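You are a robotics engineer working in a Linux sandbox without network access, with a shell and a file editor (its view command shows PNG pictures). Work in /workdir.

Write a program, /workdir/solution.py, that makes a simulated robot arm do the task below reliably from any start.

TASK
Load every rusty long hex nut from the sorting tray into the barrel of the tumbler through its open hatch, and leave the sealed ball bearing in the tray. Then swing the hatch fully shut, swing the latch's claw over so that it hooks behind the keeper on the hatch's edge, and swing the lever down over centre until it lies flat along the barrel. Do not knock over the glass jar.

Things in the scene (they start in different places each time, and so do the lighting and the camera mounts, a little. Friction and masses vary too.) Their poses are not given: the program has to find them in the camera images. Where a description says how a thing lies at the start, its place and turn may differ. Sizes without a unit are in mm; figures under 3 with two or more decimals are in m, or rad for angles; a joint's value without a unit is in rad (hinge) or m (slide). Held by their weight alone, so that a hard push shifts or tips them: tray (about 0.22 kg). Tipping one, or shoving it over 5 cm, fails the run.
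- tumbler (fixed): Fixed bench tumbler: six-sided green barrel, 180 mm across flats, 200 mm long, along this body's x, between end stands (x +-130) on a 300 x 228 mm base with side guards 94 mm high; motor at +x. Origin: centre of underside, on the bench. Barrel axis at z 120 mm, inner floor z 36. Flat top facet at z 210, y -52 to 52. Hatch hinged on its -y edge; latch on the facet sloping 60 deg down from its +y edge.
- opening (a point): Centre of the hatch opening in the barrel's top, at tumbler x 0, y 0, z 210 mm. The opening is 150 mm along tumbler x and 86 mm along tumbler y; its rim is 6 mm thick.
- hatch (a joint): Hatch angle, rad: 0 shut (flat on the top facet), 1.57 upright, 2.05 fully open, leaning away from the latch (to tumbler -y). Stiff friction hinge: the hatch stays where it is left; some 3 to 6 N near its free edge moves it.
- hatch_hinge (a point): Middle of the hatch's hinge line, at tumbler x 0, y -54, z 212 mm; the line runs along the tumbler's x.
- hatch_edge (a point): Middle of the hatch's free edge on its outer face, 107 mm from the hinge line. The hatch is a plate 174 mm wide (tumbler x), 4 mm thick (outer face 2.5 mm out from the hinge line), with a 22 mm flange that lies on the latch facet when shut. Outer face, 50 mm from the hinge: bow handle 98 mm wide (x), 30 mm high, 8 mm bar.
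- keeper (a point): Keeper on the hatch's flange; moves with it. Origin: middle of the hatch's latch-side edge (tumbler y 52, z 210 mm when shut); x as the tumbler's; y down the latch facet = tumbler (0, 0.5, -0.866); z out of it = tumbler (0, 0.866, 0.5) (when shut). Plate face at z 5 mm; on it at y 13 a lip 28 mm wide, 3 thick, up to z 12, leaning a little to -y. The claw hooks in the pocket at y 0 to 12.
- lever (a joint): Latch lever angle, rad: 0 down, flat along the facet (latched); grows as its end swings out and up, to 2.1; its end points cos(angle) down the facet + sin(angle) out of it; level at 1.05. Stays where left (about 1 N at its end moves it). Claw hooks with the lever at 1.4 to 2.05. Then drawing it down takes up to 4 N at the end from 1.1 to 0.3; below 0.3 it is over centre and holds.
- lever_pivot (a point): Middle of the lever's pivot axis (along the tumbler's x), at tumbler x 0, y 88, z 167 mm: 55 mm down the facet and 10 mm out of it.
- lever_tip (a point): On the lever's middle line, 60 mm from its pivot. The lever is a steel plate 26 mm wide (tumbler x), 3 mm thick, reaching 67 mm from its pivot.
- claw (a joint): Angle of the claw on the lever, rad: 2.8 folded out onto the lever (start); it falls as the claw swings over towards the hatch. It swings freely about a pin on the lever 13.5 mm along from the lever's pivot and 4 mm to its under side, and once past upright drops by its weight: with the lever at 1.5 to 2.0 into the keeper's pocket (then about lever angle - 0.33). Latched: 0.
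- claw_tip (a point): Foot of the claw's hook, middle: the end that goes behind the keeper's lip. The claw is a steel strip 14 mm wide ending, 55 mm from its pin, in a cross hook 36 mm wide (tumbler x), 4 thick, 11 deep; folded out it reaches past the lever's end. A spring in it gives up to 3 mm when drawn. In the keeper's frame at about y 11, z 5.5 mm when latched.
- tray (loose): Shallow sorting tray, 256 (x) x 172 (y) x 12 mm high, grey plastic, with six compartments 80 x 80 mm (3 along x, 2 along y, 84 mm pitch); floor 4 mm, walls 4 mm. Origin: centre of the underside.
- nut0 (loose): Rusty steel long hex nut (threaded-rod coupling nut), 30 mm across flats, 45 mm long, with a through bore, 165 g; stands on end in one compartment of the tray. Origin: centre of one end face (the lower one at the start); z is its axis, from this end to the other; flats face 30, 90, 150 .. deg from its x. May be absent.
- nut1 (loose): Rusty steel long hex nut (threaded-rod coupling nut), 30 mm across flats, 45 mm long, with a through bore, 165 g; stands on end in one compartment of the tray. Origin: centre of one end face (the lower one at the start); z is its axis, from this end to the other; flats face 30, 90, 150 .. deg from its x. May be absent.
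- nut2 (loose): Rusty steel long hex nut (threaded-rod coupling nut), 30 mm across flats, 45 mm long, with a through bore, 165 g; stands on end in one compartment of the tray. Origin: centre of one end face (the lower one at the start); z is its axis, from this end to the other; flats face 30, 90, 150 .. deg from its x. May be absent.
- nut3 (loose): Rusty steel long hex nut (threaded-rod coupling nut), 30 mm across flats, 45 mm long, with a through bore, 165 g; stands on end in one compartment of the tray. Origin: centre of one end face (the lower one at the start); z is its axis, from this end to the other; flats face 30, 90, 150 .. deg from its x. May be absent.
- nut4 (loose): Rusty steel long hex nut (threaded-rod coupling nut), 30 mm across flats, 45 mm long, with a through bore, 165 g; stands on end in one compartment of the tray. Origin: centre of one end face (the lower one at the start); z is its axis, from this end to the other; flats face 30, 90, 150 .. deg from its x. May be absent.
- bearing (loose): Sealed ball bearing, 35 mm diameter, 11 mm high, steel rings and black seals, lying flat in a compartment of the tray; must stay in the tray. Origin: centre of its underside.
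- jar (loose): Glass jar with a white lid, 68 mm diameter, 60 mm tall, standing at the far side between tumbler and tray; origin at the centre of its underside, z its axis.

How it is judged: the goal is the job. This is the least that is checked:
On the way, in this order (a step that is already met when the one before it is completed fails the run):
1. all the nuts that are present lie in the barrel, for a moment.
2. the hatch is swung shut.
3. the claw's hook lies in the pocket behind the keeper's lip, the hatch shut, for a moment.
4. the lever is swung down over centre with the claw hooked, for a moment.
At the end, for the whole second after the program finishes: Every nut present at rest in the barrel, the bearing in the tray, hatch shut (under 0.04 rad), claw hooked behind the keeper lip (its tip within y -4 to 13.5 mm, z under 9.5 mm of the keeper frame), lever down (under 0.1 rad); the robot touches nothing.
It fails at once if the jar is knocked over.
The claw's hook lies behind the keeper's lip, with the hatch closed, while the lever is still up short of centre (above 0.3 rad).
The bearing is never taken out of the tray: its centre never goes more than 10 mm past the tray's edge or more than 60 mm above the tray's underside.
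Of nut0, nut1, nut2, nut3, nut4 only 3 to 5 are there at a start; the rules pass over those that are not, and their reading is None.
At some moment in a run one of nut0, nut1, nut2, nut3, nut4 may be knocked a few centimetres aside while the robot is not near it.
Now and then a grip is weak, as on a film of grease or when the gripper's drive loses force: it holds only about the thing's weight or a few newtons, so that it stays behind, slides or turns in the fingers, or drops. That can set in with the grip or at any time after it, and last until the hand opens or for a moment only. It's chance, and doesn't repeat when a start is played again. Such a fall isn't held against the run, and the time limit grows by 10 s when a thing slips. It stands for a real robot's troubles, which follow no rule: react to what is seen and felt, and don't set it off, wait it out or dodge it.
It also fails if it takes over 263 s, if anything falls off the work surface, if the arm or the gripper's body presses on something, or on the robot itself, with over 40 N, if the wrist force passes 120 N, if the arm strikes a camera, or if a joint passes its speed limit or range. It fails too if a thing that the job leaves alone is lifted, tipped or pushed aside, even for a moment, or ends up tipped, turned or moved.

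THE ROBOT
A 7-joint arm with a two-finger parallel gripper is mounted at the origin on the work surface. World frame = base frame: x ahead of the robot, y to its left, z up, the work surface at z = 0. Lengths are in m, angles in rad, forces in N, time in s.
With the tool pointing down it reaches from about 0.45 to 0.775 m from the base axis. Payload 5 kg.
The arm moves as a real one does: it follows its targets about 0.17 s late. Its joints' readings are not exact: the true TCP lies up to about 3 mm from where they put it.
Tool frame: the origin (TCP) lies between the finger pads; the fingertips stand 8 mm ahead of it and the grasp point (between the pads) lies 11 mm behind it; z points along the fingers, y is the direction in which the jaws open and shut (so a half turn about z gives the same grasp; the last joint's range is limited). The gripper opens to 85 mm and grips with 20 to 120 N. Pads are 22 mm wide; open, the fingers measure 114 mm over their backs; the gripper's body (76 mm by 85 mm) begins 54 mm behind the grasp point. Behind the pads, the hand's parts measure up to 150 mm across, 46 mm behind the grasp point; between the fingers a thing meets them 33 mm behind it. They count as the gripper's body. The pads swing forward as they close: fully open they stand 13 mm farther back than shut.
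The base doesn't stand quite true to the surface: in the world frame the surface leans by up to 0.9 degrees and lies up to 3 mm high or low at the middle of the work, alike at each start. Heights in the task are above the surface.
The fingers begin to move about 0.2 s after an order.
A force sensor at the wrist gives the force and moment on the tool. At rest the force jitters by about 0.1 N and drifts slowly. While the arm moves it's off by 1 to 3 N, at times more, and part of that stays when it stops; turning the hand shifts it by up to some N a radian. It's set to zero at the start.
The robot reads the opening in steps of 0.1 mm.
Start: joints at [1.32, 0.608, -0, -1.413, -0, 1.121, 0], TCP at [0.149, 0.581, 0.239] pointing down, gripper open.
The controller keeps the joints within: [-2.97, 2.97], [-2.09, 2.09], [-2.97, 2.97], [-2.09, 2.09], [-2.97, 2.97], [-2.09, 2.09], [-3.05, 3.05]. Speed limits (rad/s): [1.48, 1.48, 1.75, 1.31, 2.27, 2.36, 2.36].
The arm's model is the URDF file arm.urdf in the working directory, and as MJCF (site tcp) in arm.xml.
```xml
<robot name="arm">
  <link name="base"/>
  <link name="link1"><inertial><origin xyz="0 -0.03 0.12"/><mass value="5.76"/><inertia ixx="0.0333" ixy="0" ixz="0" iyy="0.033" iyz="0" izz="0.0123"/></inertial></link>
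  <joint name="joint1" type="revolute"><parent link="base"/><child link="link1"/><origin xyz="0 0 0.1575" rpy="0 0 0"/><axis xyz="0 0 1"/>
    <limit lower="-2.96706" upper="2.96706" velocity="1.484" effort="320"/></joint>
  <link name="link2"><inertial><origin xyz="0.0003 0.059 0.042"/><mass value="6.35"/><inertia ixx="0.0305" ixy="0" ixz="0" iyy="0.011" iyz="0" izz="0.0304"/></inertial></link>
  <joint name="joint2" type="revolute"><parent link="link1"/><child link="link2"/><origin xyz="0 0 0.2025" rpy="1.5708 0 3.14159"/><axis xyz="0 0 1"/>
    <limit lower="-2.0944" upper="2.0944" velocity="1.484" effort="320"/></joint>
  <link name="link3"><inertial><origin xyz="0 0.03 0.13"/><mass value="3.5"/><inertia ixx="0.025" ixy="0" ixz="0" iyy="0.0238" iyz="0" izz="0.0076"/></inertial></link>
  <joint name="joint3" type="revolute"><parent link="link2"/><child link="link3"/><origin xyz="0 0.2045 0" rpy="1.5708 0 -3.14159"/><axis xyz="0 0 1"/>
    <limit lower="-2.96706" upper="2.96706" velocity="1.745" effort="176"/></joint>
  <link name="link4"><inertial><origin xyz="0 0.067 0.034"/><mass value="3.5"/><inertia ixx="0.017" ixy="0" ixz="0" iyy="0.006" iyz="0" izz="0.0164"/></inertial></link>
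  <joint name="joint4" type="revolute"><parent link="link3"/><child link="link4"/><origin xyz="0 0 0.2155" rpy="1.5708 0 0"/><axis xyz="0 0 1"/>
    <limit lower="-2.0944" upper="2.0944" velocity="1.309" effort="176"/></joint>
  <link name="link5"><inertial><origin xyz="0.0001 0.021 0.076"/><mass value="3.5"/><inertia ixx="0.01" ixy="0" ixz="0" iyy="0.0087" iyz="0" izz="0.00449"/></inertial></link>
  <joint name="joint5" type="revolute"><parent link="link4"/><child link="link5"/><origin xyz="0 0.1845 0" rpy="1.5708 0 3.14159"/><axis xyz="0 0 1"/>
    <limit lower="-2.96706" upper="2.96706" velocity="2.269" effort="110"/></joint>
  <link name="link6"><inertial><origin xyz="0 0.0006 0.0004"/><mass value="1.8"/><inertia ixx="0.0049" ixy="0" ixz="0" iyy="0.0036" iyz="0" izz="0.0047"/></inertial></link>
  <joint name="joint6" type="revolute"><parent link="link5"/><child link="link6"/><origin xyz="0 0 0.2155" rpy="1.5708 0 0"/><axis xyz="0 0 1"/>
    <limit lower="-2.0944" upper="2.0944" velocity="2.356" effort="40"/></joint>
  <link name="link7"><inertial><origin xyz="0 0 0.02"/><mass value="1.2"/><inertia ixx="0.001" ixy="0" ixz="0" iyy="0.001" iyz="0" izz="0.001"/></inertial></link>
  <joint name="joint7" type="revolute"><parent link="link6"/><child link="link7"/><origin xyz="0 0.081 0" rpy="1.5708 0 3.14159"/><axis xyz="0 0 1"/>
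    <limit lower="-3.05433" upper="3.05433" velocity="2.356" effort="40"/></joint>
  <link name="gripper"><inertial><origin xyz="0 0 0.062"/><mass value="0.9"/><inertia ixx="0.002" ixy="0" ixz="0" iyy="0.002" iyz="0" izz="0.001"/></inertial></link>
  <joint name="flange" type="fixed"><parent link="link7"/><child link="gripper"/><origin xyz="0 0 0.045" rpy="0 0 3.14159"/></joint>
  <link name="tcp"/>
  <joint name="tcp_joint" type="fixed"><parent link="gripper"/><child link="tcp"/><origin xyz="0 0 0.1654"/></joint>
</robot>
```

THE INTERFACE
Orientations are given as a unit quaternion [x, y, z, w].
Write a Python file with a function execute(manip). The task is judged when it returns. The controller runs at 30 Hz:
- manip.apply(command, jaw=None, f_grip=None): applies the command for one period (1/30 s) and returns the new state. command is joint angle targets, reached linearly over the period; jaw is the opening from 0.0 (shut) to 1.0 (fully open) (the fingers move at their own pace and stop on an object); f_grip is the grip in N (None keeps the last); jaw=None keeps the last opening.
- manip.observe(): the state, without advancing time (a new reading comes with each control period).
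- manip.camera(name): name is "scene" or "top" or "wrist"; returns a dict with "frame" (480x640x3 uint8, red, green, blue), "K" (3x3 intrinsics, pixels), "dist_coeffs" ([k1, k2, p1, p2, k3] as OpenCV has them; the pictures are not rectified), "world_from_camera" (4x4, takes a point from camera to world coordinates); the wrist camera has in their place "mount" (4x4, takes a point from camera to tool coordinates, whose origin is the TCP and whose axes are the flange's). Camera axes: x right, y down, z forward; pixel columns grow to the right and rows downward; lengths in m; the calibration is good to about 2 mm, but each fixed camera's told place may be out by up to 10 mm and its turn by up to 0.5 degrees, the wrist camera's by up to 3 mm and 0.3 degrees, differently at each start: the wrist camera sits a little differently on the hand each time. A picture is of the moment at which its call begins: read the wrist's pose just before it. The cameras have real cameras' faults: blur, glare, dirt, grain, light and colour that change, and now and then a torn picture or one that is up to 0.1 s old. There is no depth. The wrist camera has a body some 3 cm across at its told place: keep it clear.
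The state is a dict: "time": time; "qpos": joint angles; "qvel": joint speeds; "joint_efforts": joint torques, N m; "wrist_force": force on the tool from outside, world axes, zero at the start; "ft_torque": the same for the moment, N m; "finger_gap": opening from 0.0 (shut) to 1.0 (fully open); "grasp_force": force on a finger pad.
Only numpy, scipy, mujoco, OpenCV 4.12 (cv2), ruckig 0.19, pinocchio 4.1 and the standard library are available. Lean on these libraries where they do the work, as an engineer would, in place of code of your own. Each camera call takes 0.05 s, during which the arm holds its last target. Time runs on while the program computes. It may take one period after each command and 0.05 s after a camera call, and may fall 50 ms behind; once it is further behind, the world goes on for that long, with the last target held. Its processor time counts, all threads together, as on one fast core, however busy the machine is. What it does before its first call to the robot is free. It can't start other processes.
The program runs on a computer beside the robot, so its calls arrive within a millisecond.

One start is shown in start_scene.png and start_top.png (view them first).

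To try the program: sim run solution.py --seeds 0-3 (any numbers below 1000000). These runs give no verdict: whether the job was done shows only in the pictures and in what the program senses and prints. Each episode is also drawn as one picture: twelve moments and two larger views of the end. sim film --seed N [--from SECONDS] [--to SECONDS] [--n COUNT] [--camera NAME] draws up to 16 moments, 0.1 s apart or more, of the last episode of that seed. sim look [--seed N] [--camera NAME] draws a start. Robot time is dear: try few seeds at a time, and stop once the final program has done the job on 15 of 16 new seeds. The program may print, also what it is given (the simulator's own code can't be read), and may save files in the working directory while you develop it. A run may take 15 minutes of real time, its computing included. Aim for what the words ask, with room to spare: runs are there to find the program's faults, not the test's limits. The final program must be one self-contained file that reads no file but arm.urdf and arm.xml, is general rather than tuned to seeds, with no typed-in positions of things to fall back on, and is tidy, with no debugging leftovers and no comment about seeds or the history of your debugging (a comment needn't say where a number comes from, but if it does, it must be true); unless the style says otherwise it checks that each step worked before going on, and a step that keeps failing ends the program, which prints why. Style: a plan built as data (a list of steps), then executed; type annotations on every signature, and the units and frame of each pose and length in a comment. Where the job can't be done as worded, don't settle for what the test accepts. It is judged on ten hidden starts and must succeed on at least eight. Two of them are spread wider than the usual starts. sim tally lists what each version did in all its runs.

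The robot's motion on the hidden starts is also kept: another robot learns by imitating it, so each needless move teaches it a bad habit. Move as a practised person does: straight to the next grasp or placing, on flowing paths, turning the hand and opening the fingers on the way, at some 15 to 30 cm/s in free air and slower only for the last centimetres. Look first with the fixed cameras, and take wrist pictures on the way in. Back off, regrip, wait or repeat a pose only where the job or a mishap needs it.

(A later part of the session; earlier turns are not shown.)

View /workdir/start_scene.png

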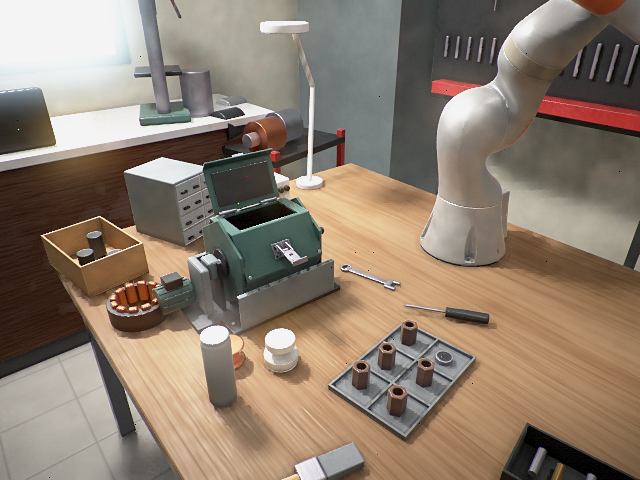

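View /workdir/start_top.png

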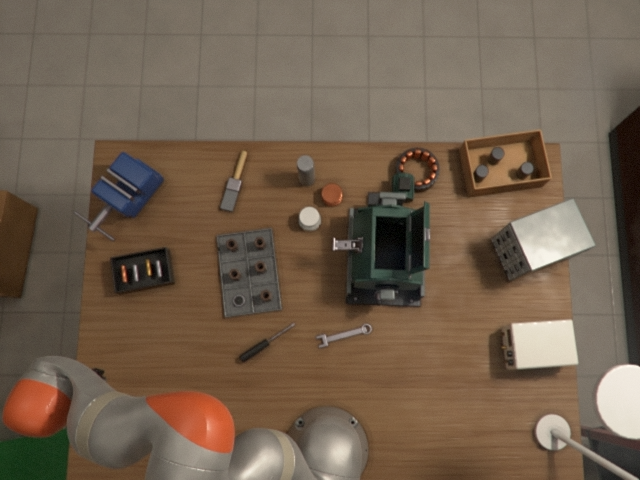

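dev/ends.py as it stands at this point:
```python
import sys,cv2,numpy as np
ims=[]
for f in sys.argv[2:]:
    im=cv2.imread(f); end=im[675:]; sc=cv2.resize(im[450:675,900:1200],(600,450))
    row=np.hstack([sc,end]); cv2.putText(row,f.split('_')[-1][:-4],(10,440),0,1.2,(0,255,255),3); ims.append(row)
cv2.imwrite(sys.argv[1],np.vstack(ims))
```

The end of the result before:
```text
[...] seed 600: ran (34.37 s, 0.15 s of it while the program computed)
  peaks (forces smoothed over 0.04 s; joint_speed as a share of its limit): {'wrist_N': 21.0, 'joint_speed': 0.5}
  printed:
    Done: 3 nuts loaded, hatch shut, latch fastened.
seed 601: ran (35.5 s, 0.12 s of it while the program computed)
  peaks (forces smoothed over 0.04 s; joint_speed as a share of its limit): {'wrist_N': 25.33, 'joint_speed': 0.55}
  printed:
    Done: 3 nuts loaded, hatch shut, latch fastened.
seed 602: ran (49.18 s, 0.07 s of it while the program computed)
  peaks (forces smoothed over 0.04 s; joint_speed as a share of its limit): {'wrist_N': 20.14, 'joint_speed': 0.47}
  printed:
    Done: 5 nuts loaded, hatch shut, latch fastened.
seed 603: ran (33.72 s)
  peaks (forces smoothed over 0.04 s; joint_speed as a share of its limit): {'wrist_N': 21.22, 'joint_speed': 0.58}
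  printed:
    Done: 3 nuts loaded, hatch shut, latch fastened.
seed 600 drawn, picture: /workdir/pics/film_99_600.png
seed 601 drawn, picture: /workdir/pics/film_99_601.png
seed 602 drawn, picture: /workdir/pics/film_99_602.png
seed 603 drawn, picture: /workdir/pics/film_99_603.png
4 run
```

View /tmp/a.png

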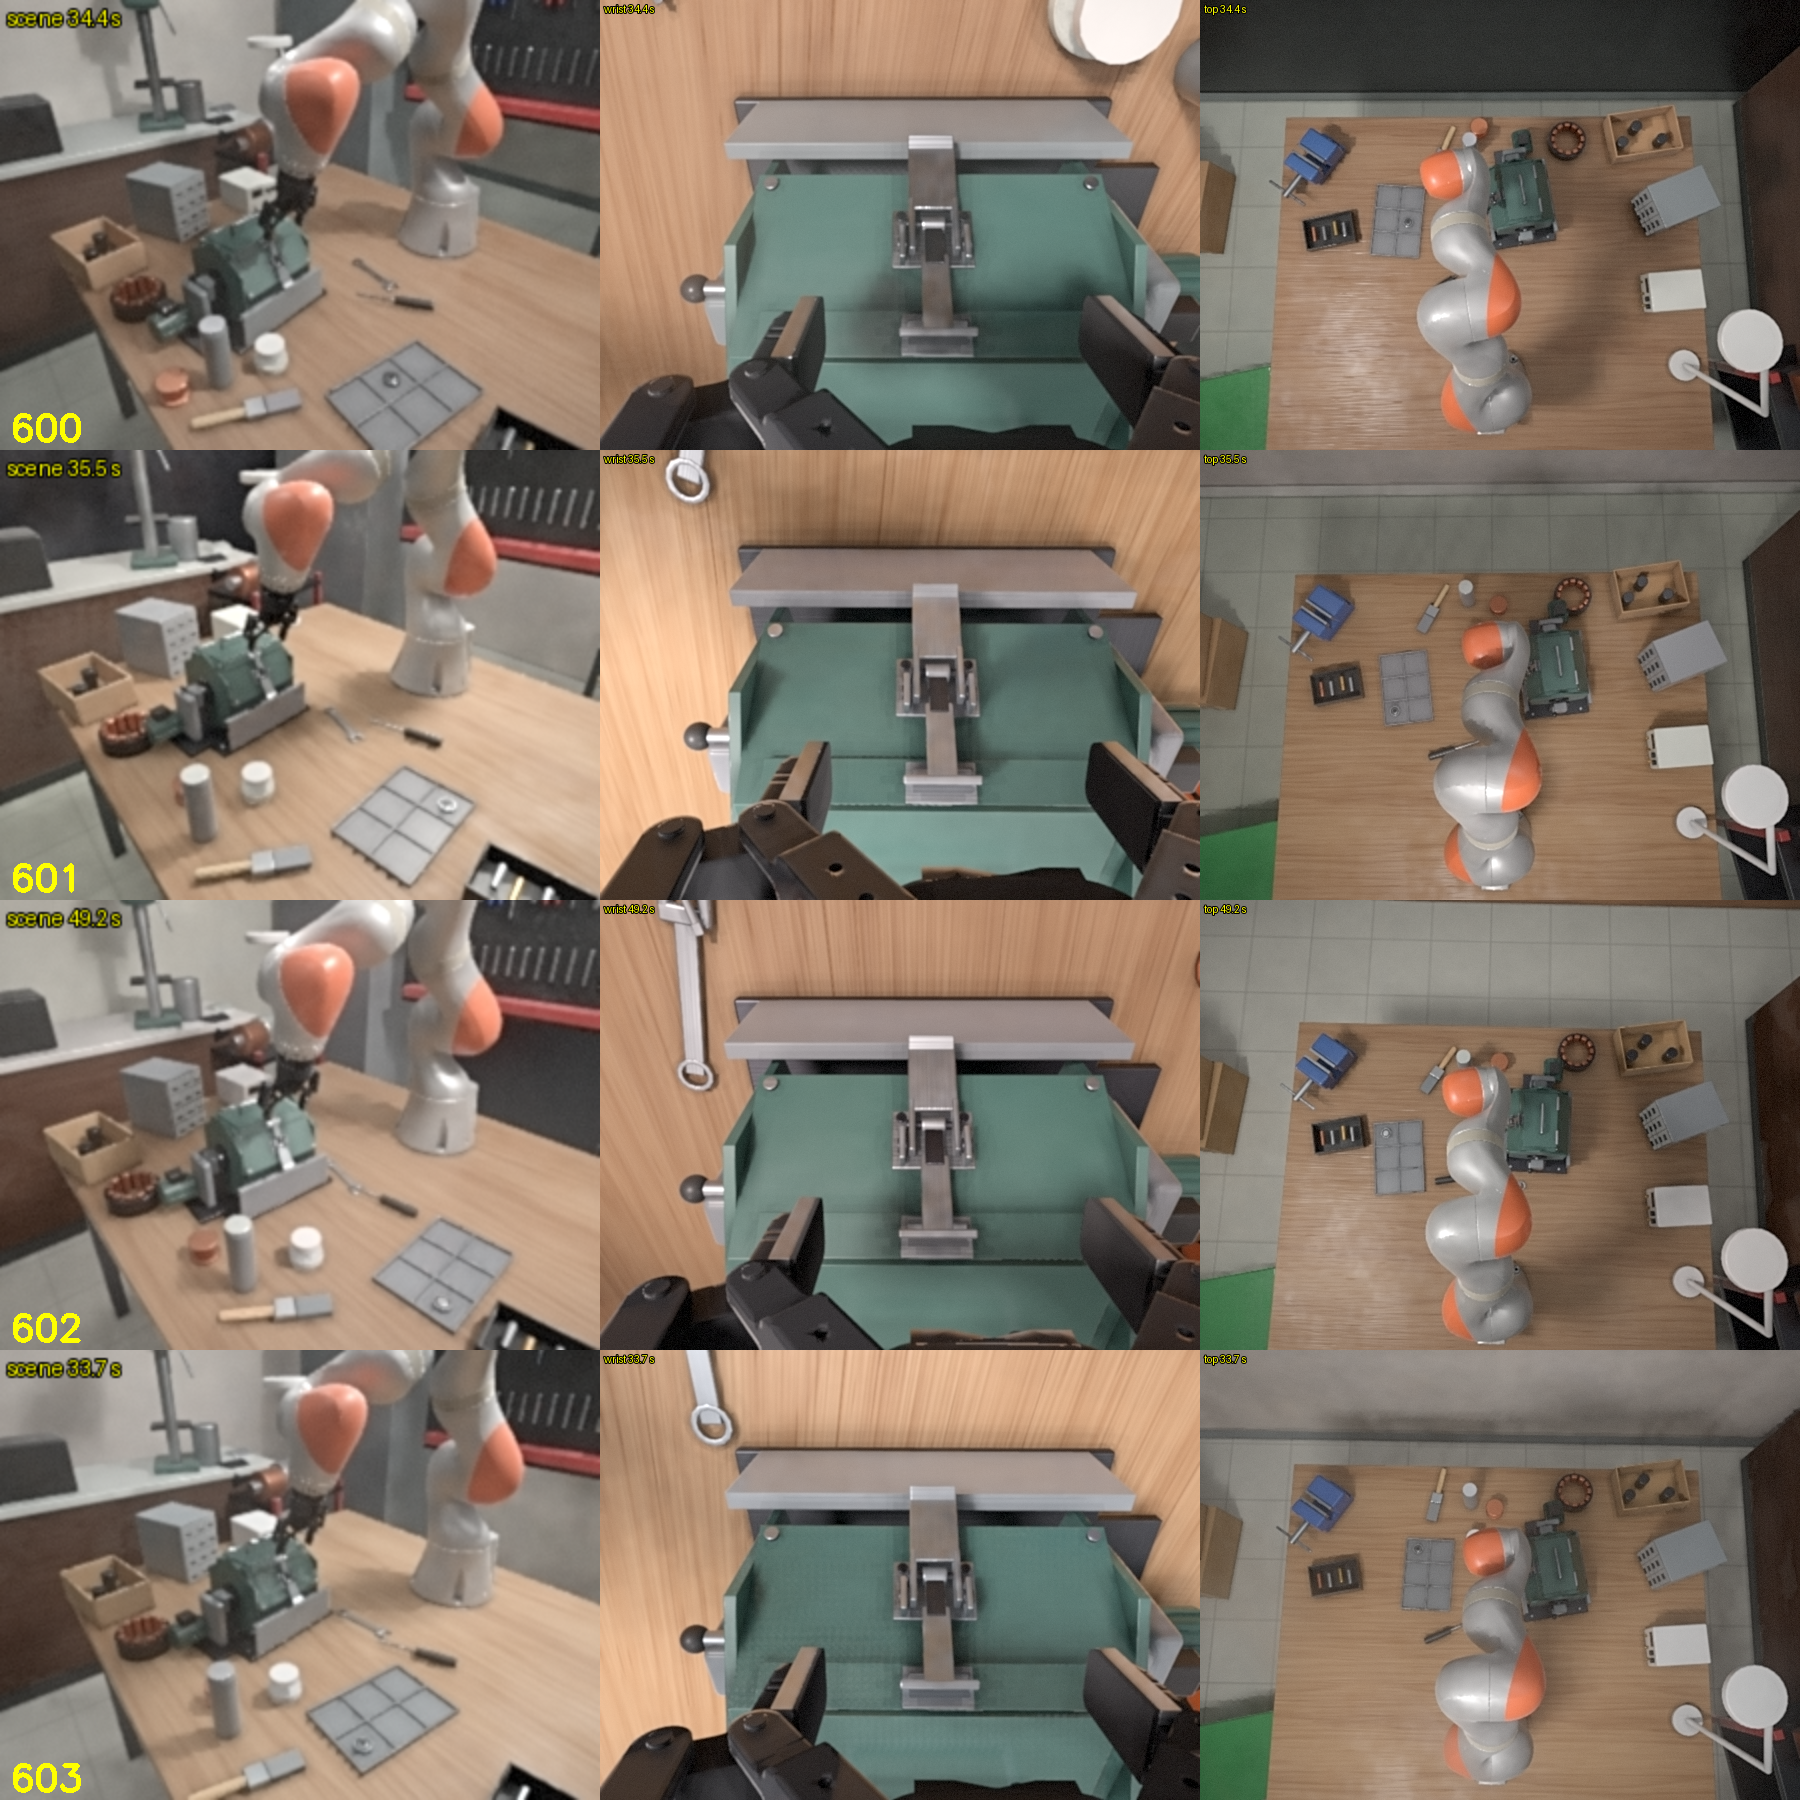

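```bash
cd /workdir && sim run solution.py --seeds 604-607 2>&1 | cut -c1-220; python dev/ends.py /tmp/a.png $(ls -t pics/film_*_60[4-7].png | head -4 | sort)
```

View /tmp/a.png

```text
seed 604: ran (40.45 s, 0.2 s of it while the program computed)
  peaks (forces smoothed over 0.04 s; joint_speed as a share of its limit): {'wrist_N': 21.16, 'joint_speed': 0.46}
  printed:
    Done: 4 nuts loaded, hatch shut, latch fastened.
seed 605: ran (35.05 s, 0.3 s of it while the program computed)
  peaks (forces smoothed over 0.04 s; joint_speed as a share of its limit): {'wrist_N': 20.87, 'joint_speed': 0.46}
  printed:
    Done: 3 nuts loaded, hatch shut, latch fastened.
seed 606: ran (49.17 s, 0.5 s of it while the program computed)
  peaks (forces smoothed over 0.04 s; joint_speed as a share of its limit): {'wrist_N': 25.87, 'joint_speed': 0.47}
  printed:
    Done: 5 nuts loaded, hatch shut, latch fastened.
seed 607: ran (49.5 s, 0.38 s of it while the program computed)
  peaks (forces smoothed over 0.04 s; joint_speed as a share of its limit): {'wrist_N': 25.2, 'joint_speed': 0.45}
  printed:
    Done: 5 nuts loaded, hatch shut, latch fastened.
seed 604 drawn, picture: /workdir/pics/film_103_604.png
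seed 605 drawn, picture: /workdir/pics/film_103_605.png
seed 606 drawn, picture: /workdir/pics/film_103_606.png
seed 607 drawn, picture: /workdir/pics/film_103_607.png
4 run
```

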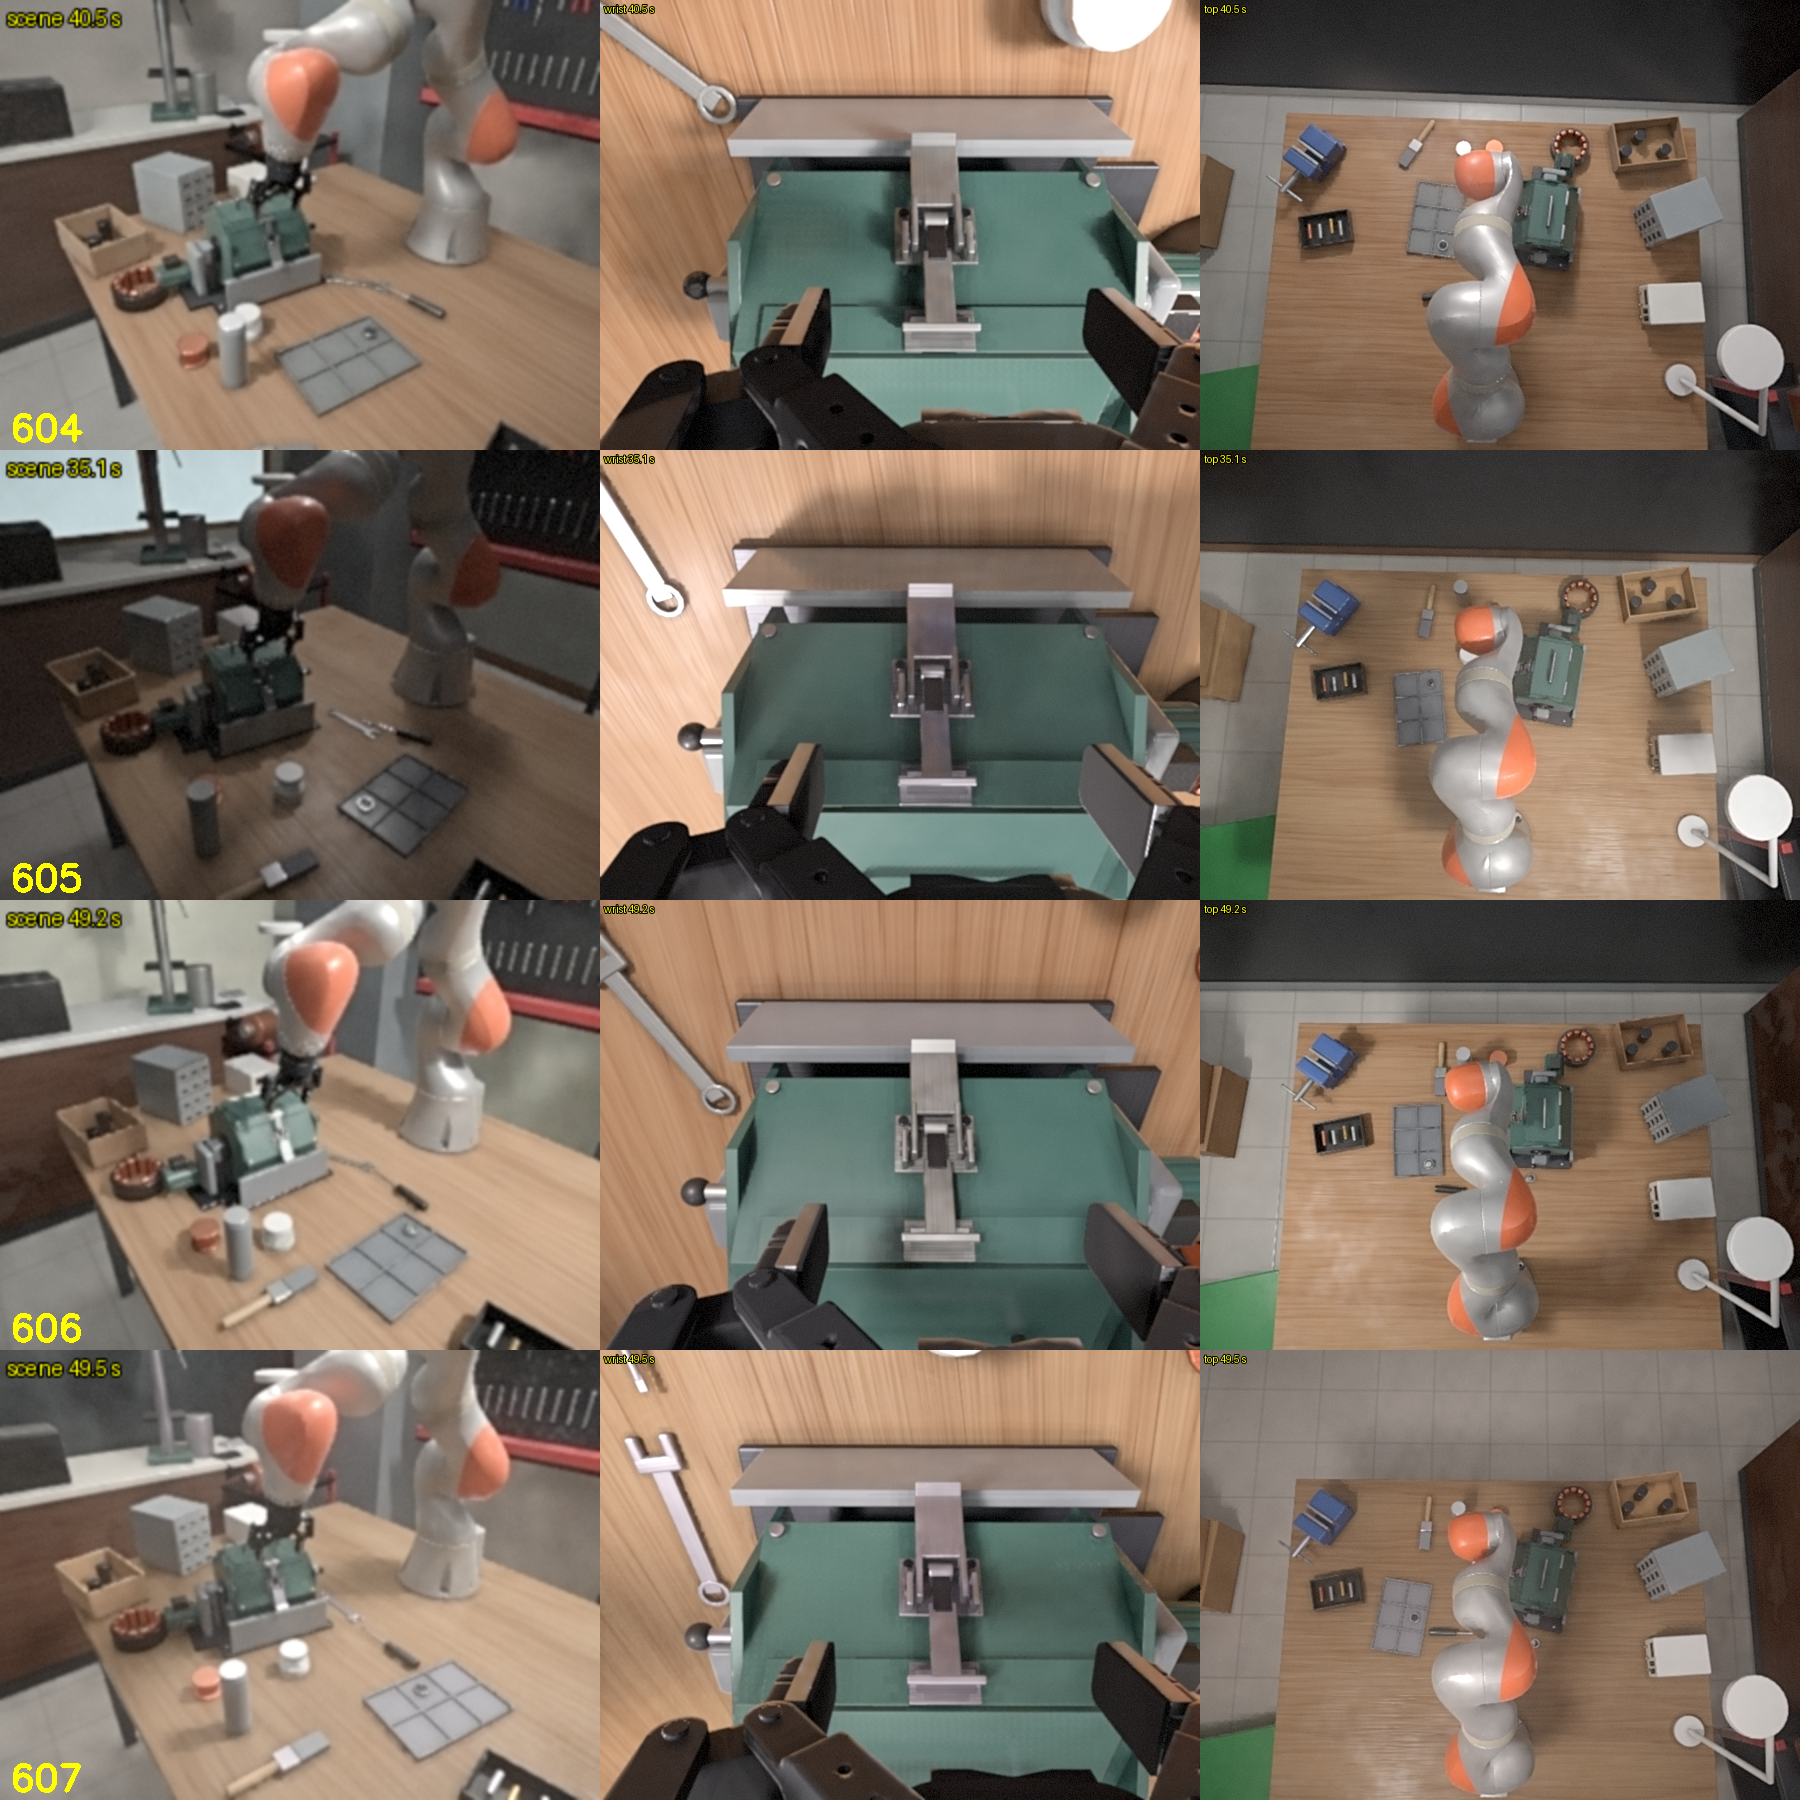

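```bash
cd /workdir && sim run solution.py --seeds 608-611 2>&1 | cut -c1-220; python dev/ends.py /tmp/a.png $(ls -t pics/film_*_60[89].png pics/film_*_61[01].png | head -4 | sort)
```

View /tmp/a.png

```text
seed 608: ran (46.28 s, 0.33 s of it while the program computed)
  peaks (forces smoothed over 0.04 s; joint_speed as a share of its limit): {'wrist_N': 20.43, 'joint_speed': 0.49}
  printed:
    Done: 5 nuts loaded, hatch shut, latch fastened.
seed 609: ran (41.54 s, 0.26 s of it while the program computed)
  peaks (forces smoothed over 0.04 s; joint_speed as a share of its limit): {'wrist_N': 21.4, 'joint_speed': 0.49}
  printed:
    Done: 4 nuts loaded, hatch shut, latch fastened.
seed 610: ran (34.43 s, 1.01 s of it while the program computed)
  peaks (forces smoothed over 0.04 s; joint_speed as a share of its limit): {'wrist_N': 20.84, 'joint_speed': 0.56}
  printed:
    Done: 3 nuts loaded, hatch shut, latch fastened.
seed 611: ran (33.02 s, 0.28 s of it while the program computed)
  peaks (forces smoothed over 0.04 s; joint_speed as a share of its limit): {'wrist_N': 28.11, 'joint_speed': 0.45}
  printed:
    Done: 3 nuts loaded, hatch shut, latch fastened.
seed 608 drawn, picture: /workdir/pics/film_107_608.png
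seed 609 drawn, picture: /workdir/pics/film_107_609.png
seed 610 drawn, picture: /workdir/pics/film_107_610.png
seed 611 drawn, picture: /workdir/pics/film_107_611.png
4 run
```

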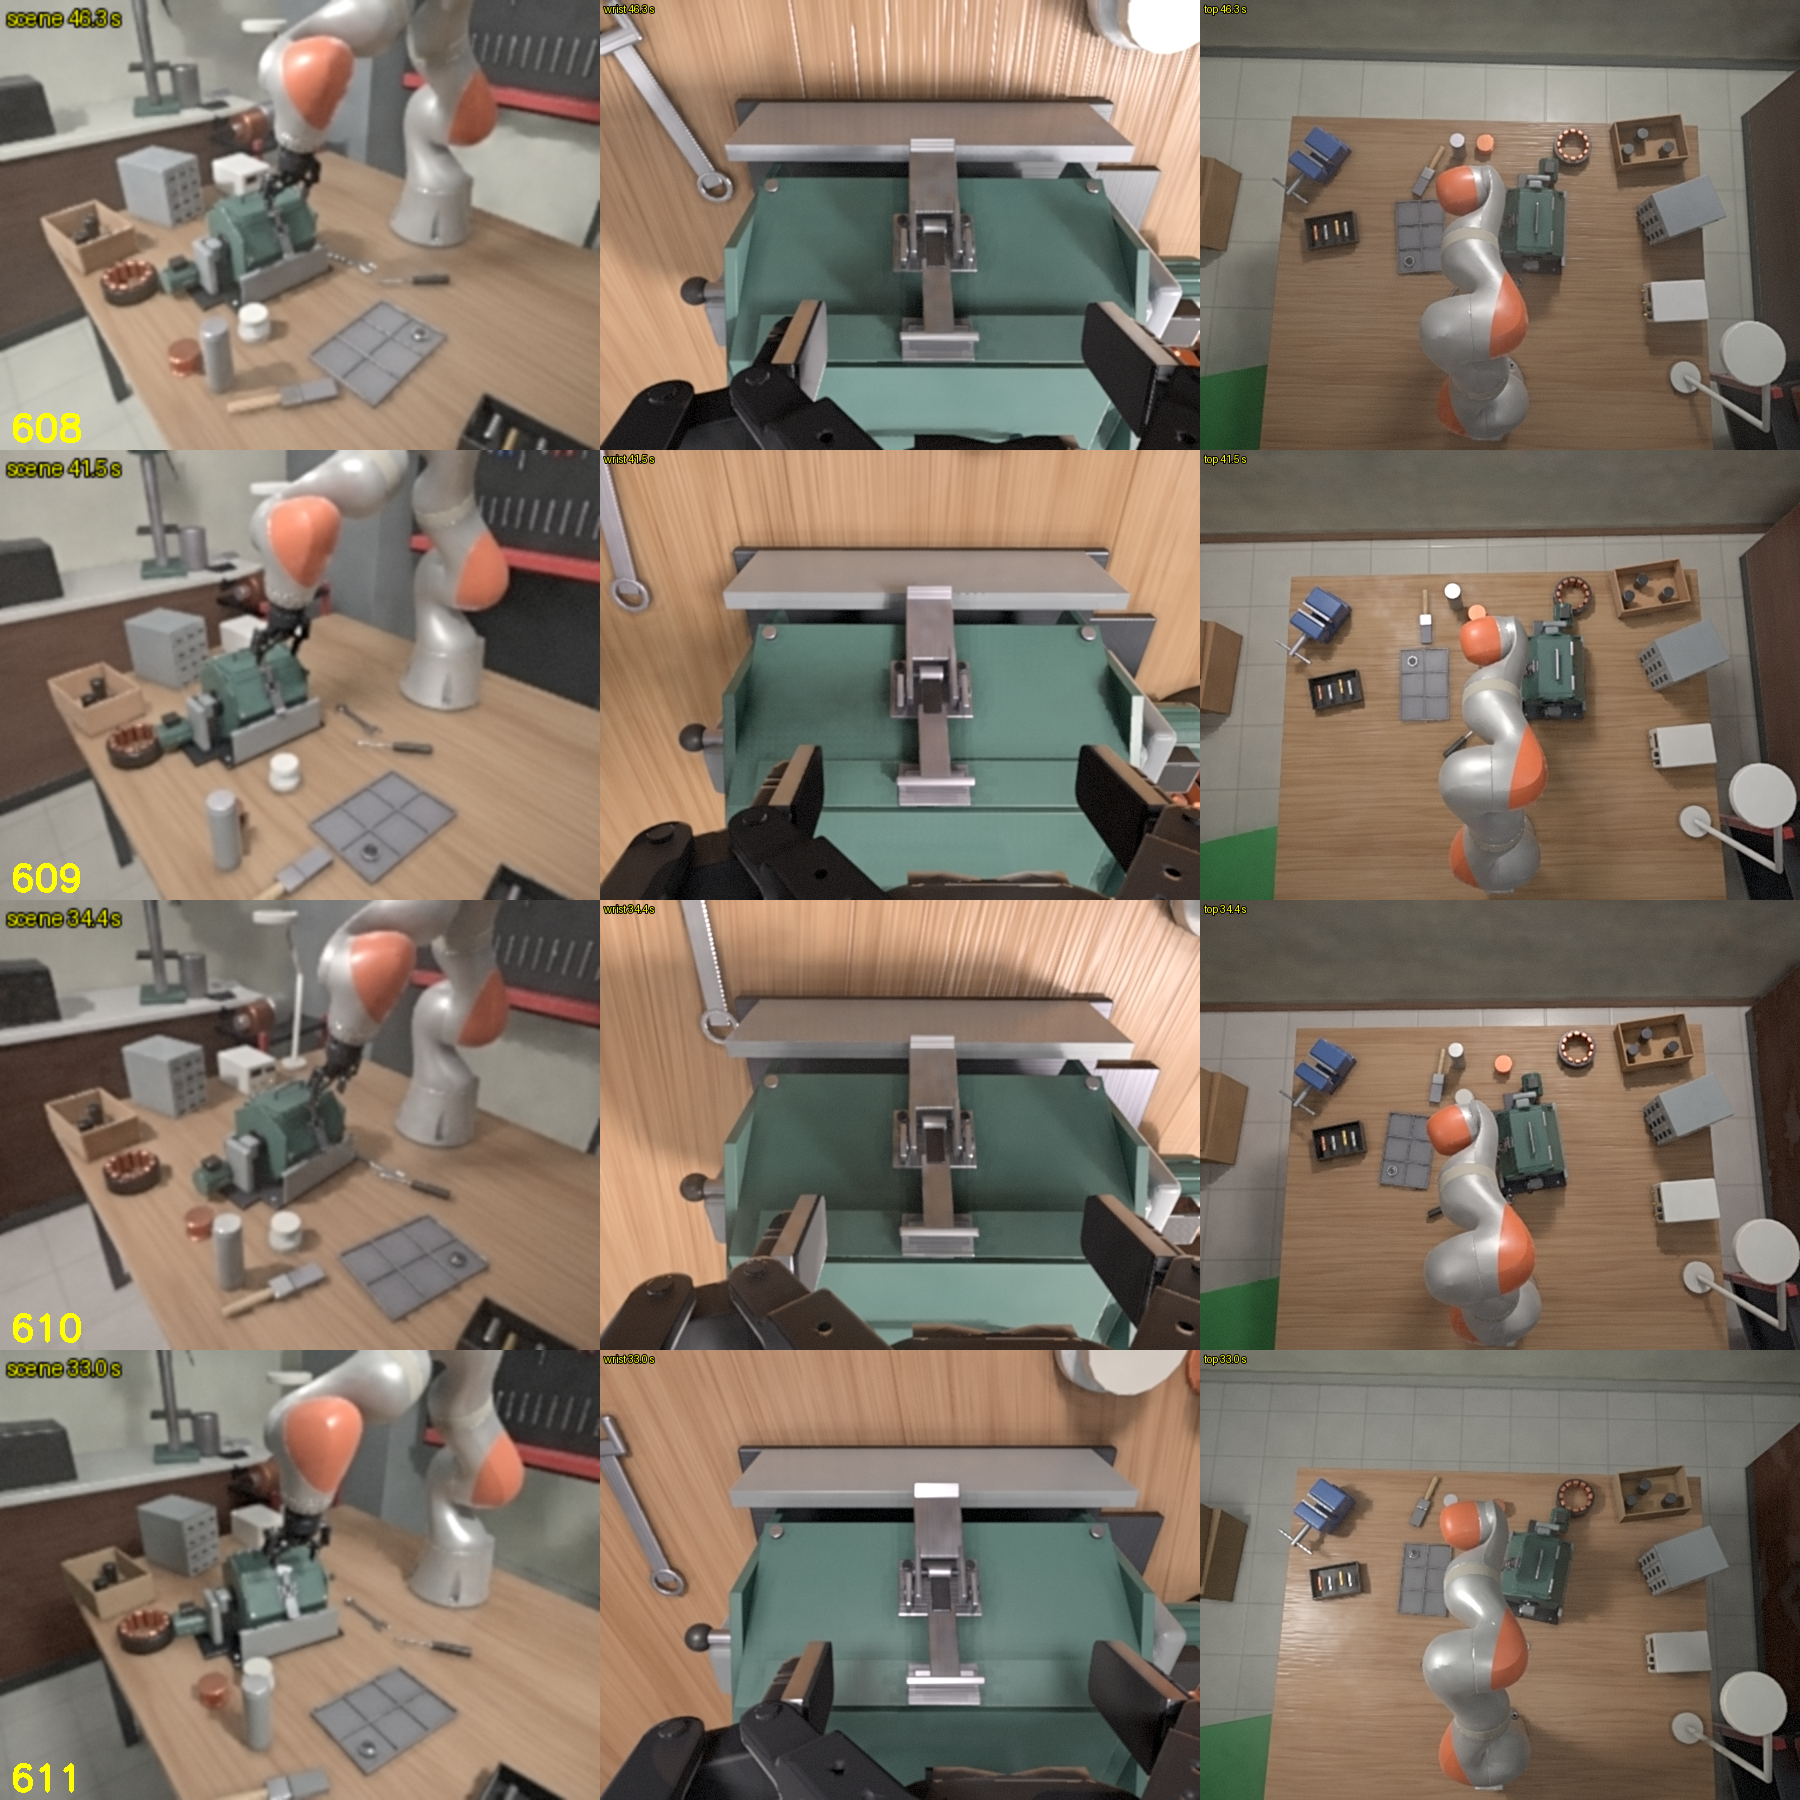

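```bash
cd /workdir && sim run solution.py --seeds 612-615 2>&1 | cut -c1-220; python dev/ends.py /tmp/a.png $(ls -t pics/film_*_61[2-5].png | head -4 | sort); sim tally | tail -12; md5sum solution.py
```

View /tmp/a.png

```text
seed 612: ran (46.65 s, 0.45 s of it while the program computed)
  peaks (forces smoothed over 0.04 s; joint_speed as a share of its limit): {'wrist_N': 19.89, 'joint_speed': 0.56}
  printed:
    Done: 5 nuts loaded, hatch shut, latch fastened.
seed 613: ran (44.61 s, 0.36 s of it while the program computed)
  peaks (forces smoothed over 0.04 s; joint_speed as a share of its limit): {'wrist_N': 21.52, 'joint_speed': 0.47}
  printed:
    Done: 5 nuts loaded, hatch shut, latch fastened.
seed 614: ran (33.82 s, 0.36 s of it while the program computed)
  peaks (forces smoothed over 0.04 s; joint_speed as a share of its limit): {'wrist_N': 31.05, 'joint_speed': 0.58}
  printed:
    Done: 3 nuts loaded, hatch shut, latch fastened.
seed 615: ran (35.85 s, 0.17 s of it while the program computed)
  peaks (forces smoothed over 0.04 s; joint_speed as a share of its limit): {'wrist_N': 31.29, 'joint_speed': 0.47}
  printed:
    shut the hatch: the hand ran into something
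    Done: 3 nuts loaded, hatch shut, latch fastened.
seed 612 drawn, picture: /workdir/pics/film_111_612.png
seed 613 drawn, picture: /workdir/pics/film_111_613.png
seed 614 drawn, picture: /workdir/pics/film_111_614.png
seed 615 drawn, picture: /workdir/pics/film_111_615.png
4 run
version 12, dev/run_drop.py: 2 runs, on seeds 8-9; peak wrist force 24 N, highest fall 153 mm, largest shift of a thing to be left alone 0 mm
version 13, dev/run_drop.py: 2 runs, on seeds 10-11; peak wrist force 57 N, highest fall 208 mm, largest shift of a thing to be left alone 0 mm
version 14, dev/run.py: 1 runs, on seeds 2; peak wrist force 20 N, highest fall 96 mm, largest shift of a thing to be left alone 0 mm
version 15, dev/run_drop.py: 2 runs, on seeds 10-11; peak wrist force 59 N, highest fall 143 mm, largest shift of a thing to be left alone 0 mm
version 16, solution.py: 4 runs, on seeds 100-103; peak wrist force 28 N, highest fall 105 mm, largest shift of a thing to be left alone 0 mm
version 17, solution.py: 8 runs, on seeds 200-207; peak wrist force 29 N, highest fall 115 mm, largest shift of a thing to be left alone 0 mm
version 18, dev/run_miss.py: 1 runs, on seeds 11; peak wrist force 20 N, highest fall 140 mm, largest shift of a thing to be left alone 0 mm
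version 19, solution.py: 8 runs, on seeds 300-307; peak wrist force 24 N, highest fall 100 mm, largest shift of a thing to be left alone 0 mm
version 20, dev/run.py: 3 runs, on seeds 307,404,411; peak wrist force 30 N, highest fall 129 mm, largest shift of a thing to be left alone 0 mm
version 21, solution.py: 8 runs, on seeds 500-507; peak wrist force 33 N, highest fall 97 mm, largest shift of a thing to be left alone 0 mm
version 22, dev/run.py: 1 runs, on seeds 506; peak wrist force 22 N, highest fall 104 mm, largest shift of a thing to be left alone 0 mm
version 23, solution.py as it stands: 16 runs, on seeds 600-615; peak wrist force 31 N, highest fall 98 mm, largest shift of a thing to be left alone 0 mm
0a27258323703d1d1a37a634eb56e30b  solution.py
```

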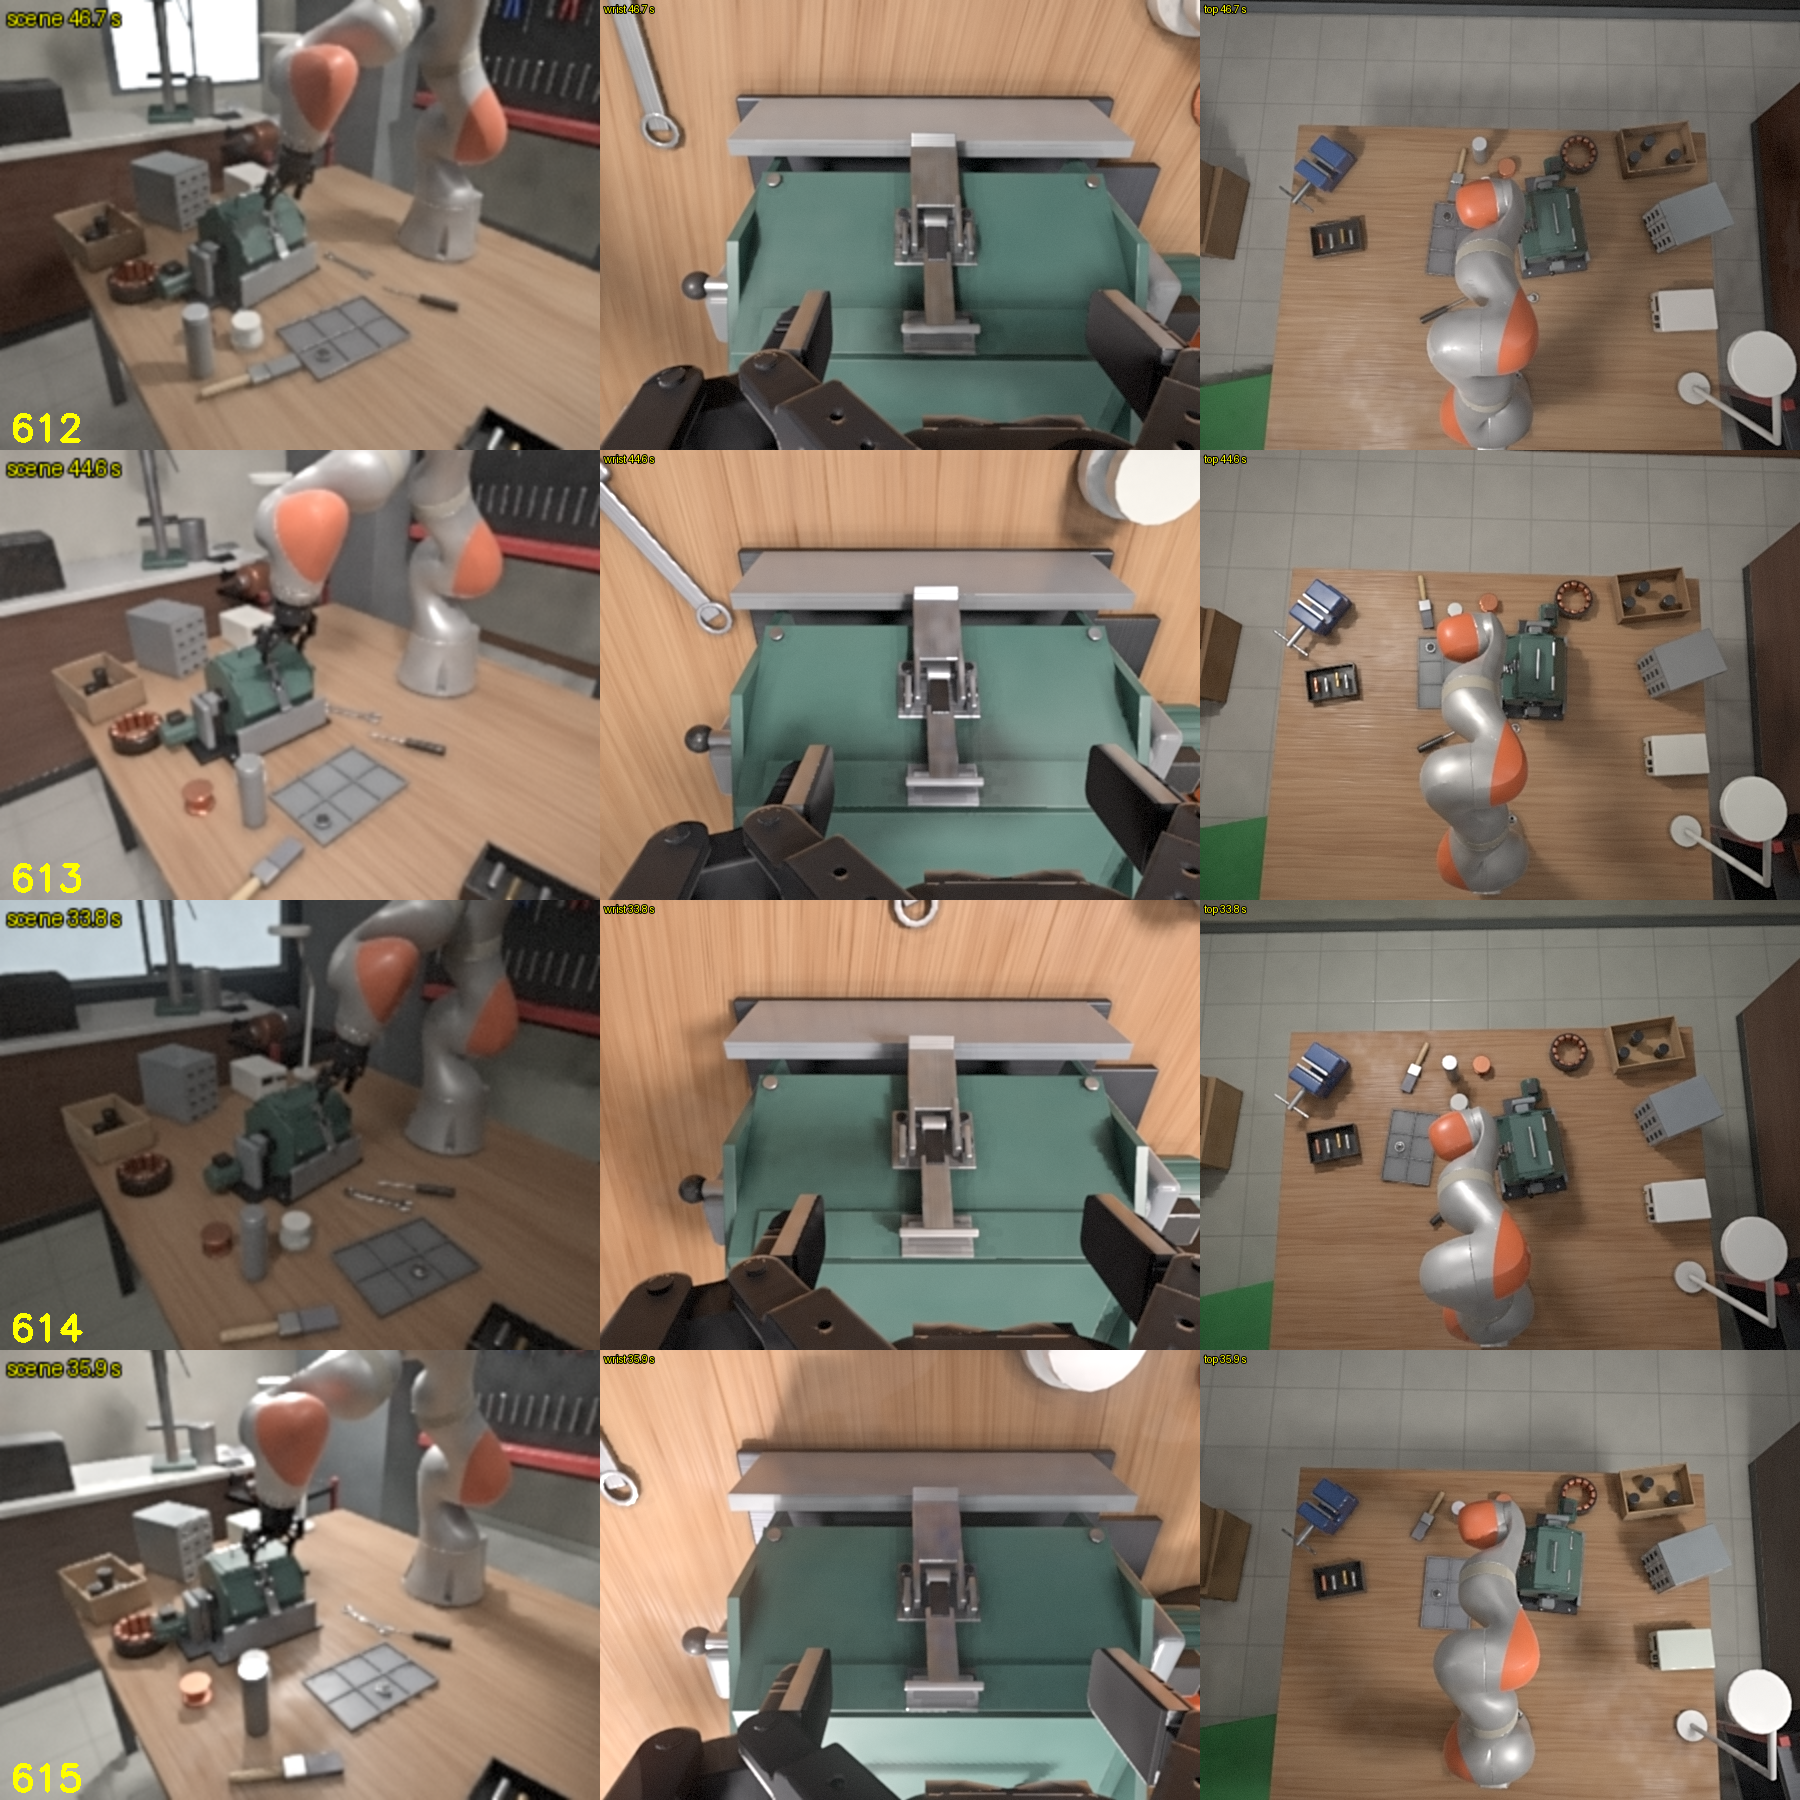

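```bash
cd /workdir && p=$(sim film --seed 615 --from 21.5 --to 29 --n 16 | grep -o "/workdir.*png"); cp $p /tmp/a.png; grep -n -i "seed\|debug\|DBG\|open(" solution.py; wc -l solution.py
```

View /tmp/a.png

```text
1538 solution.py
```

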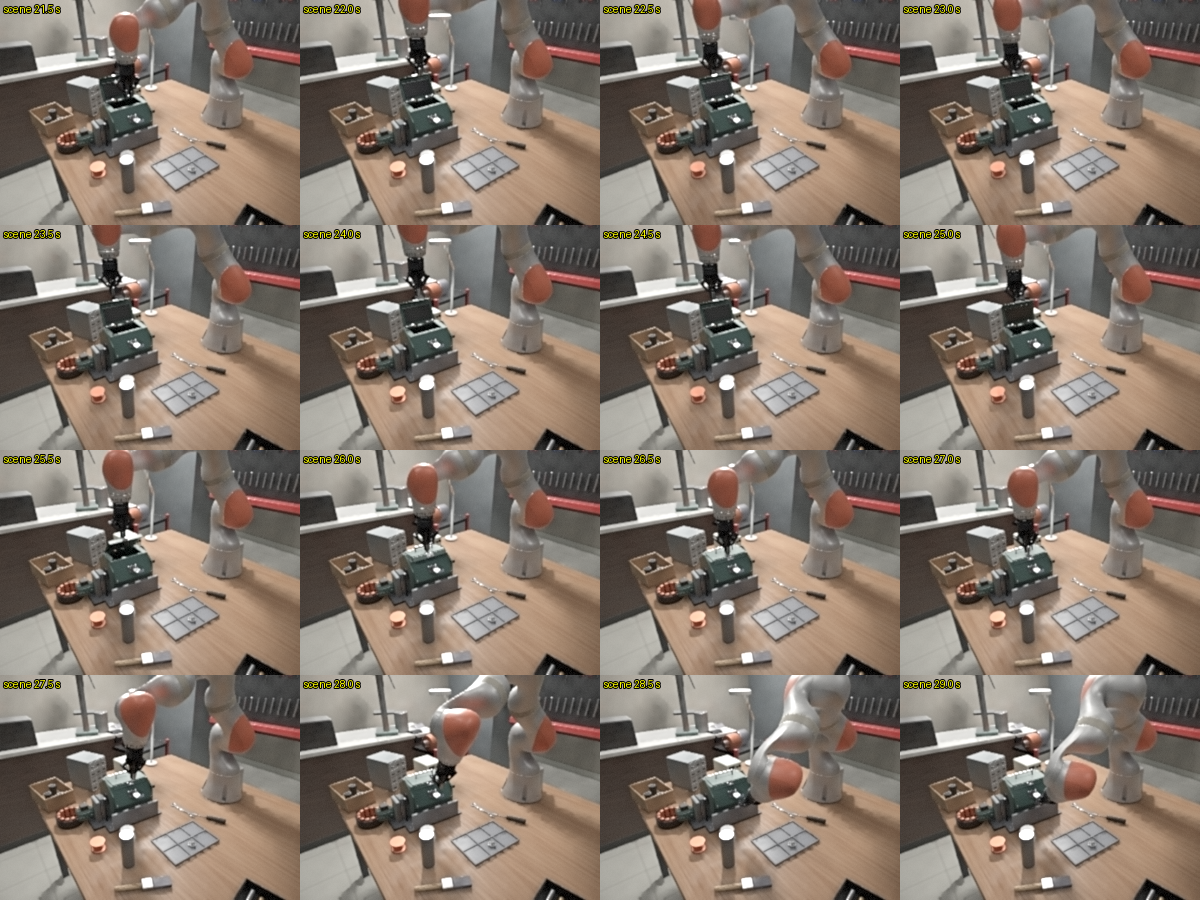

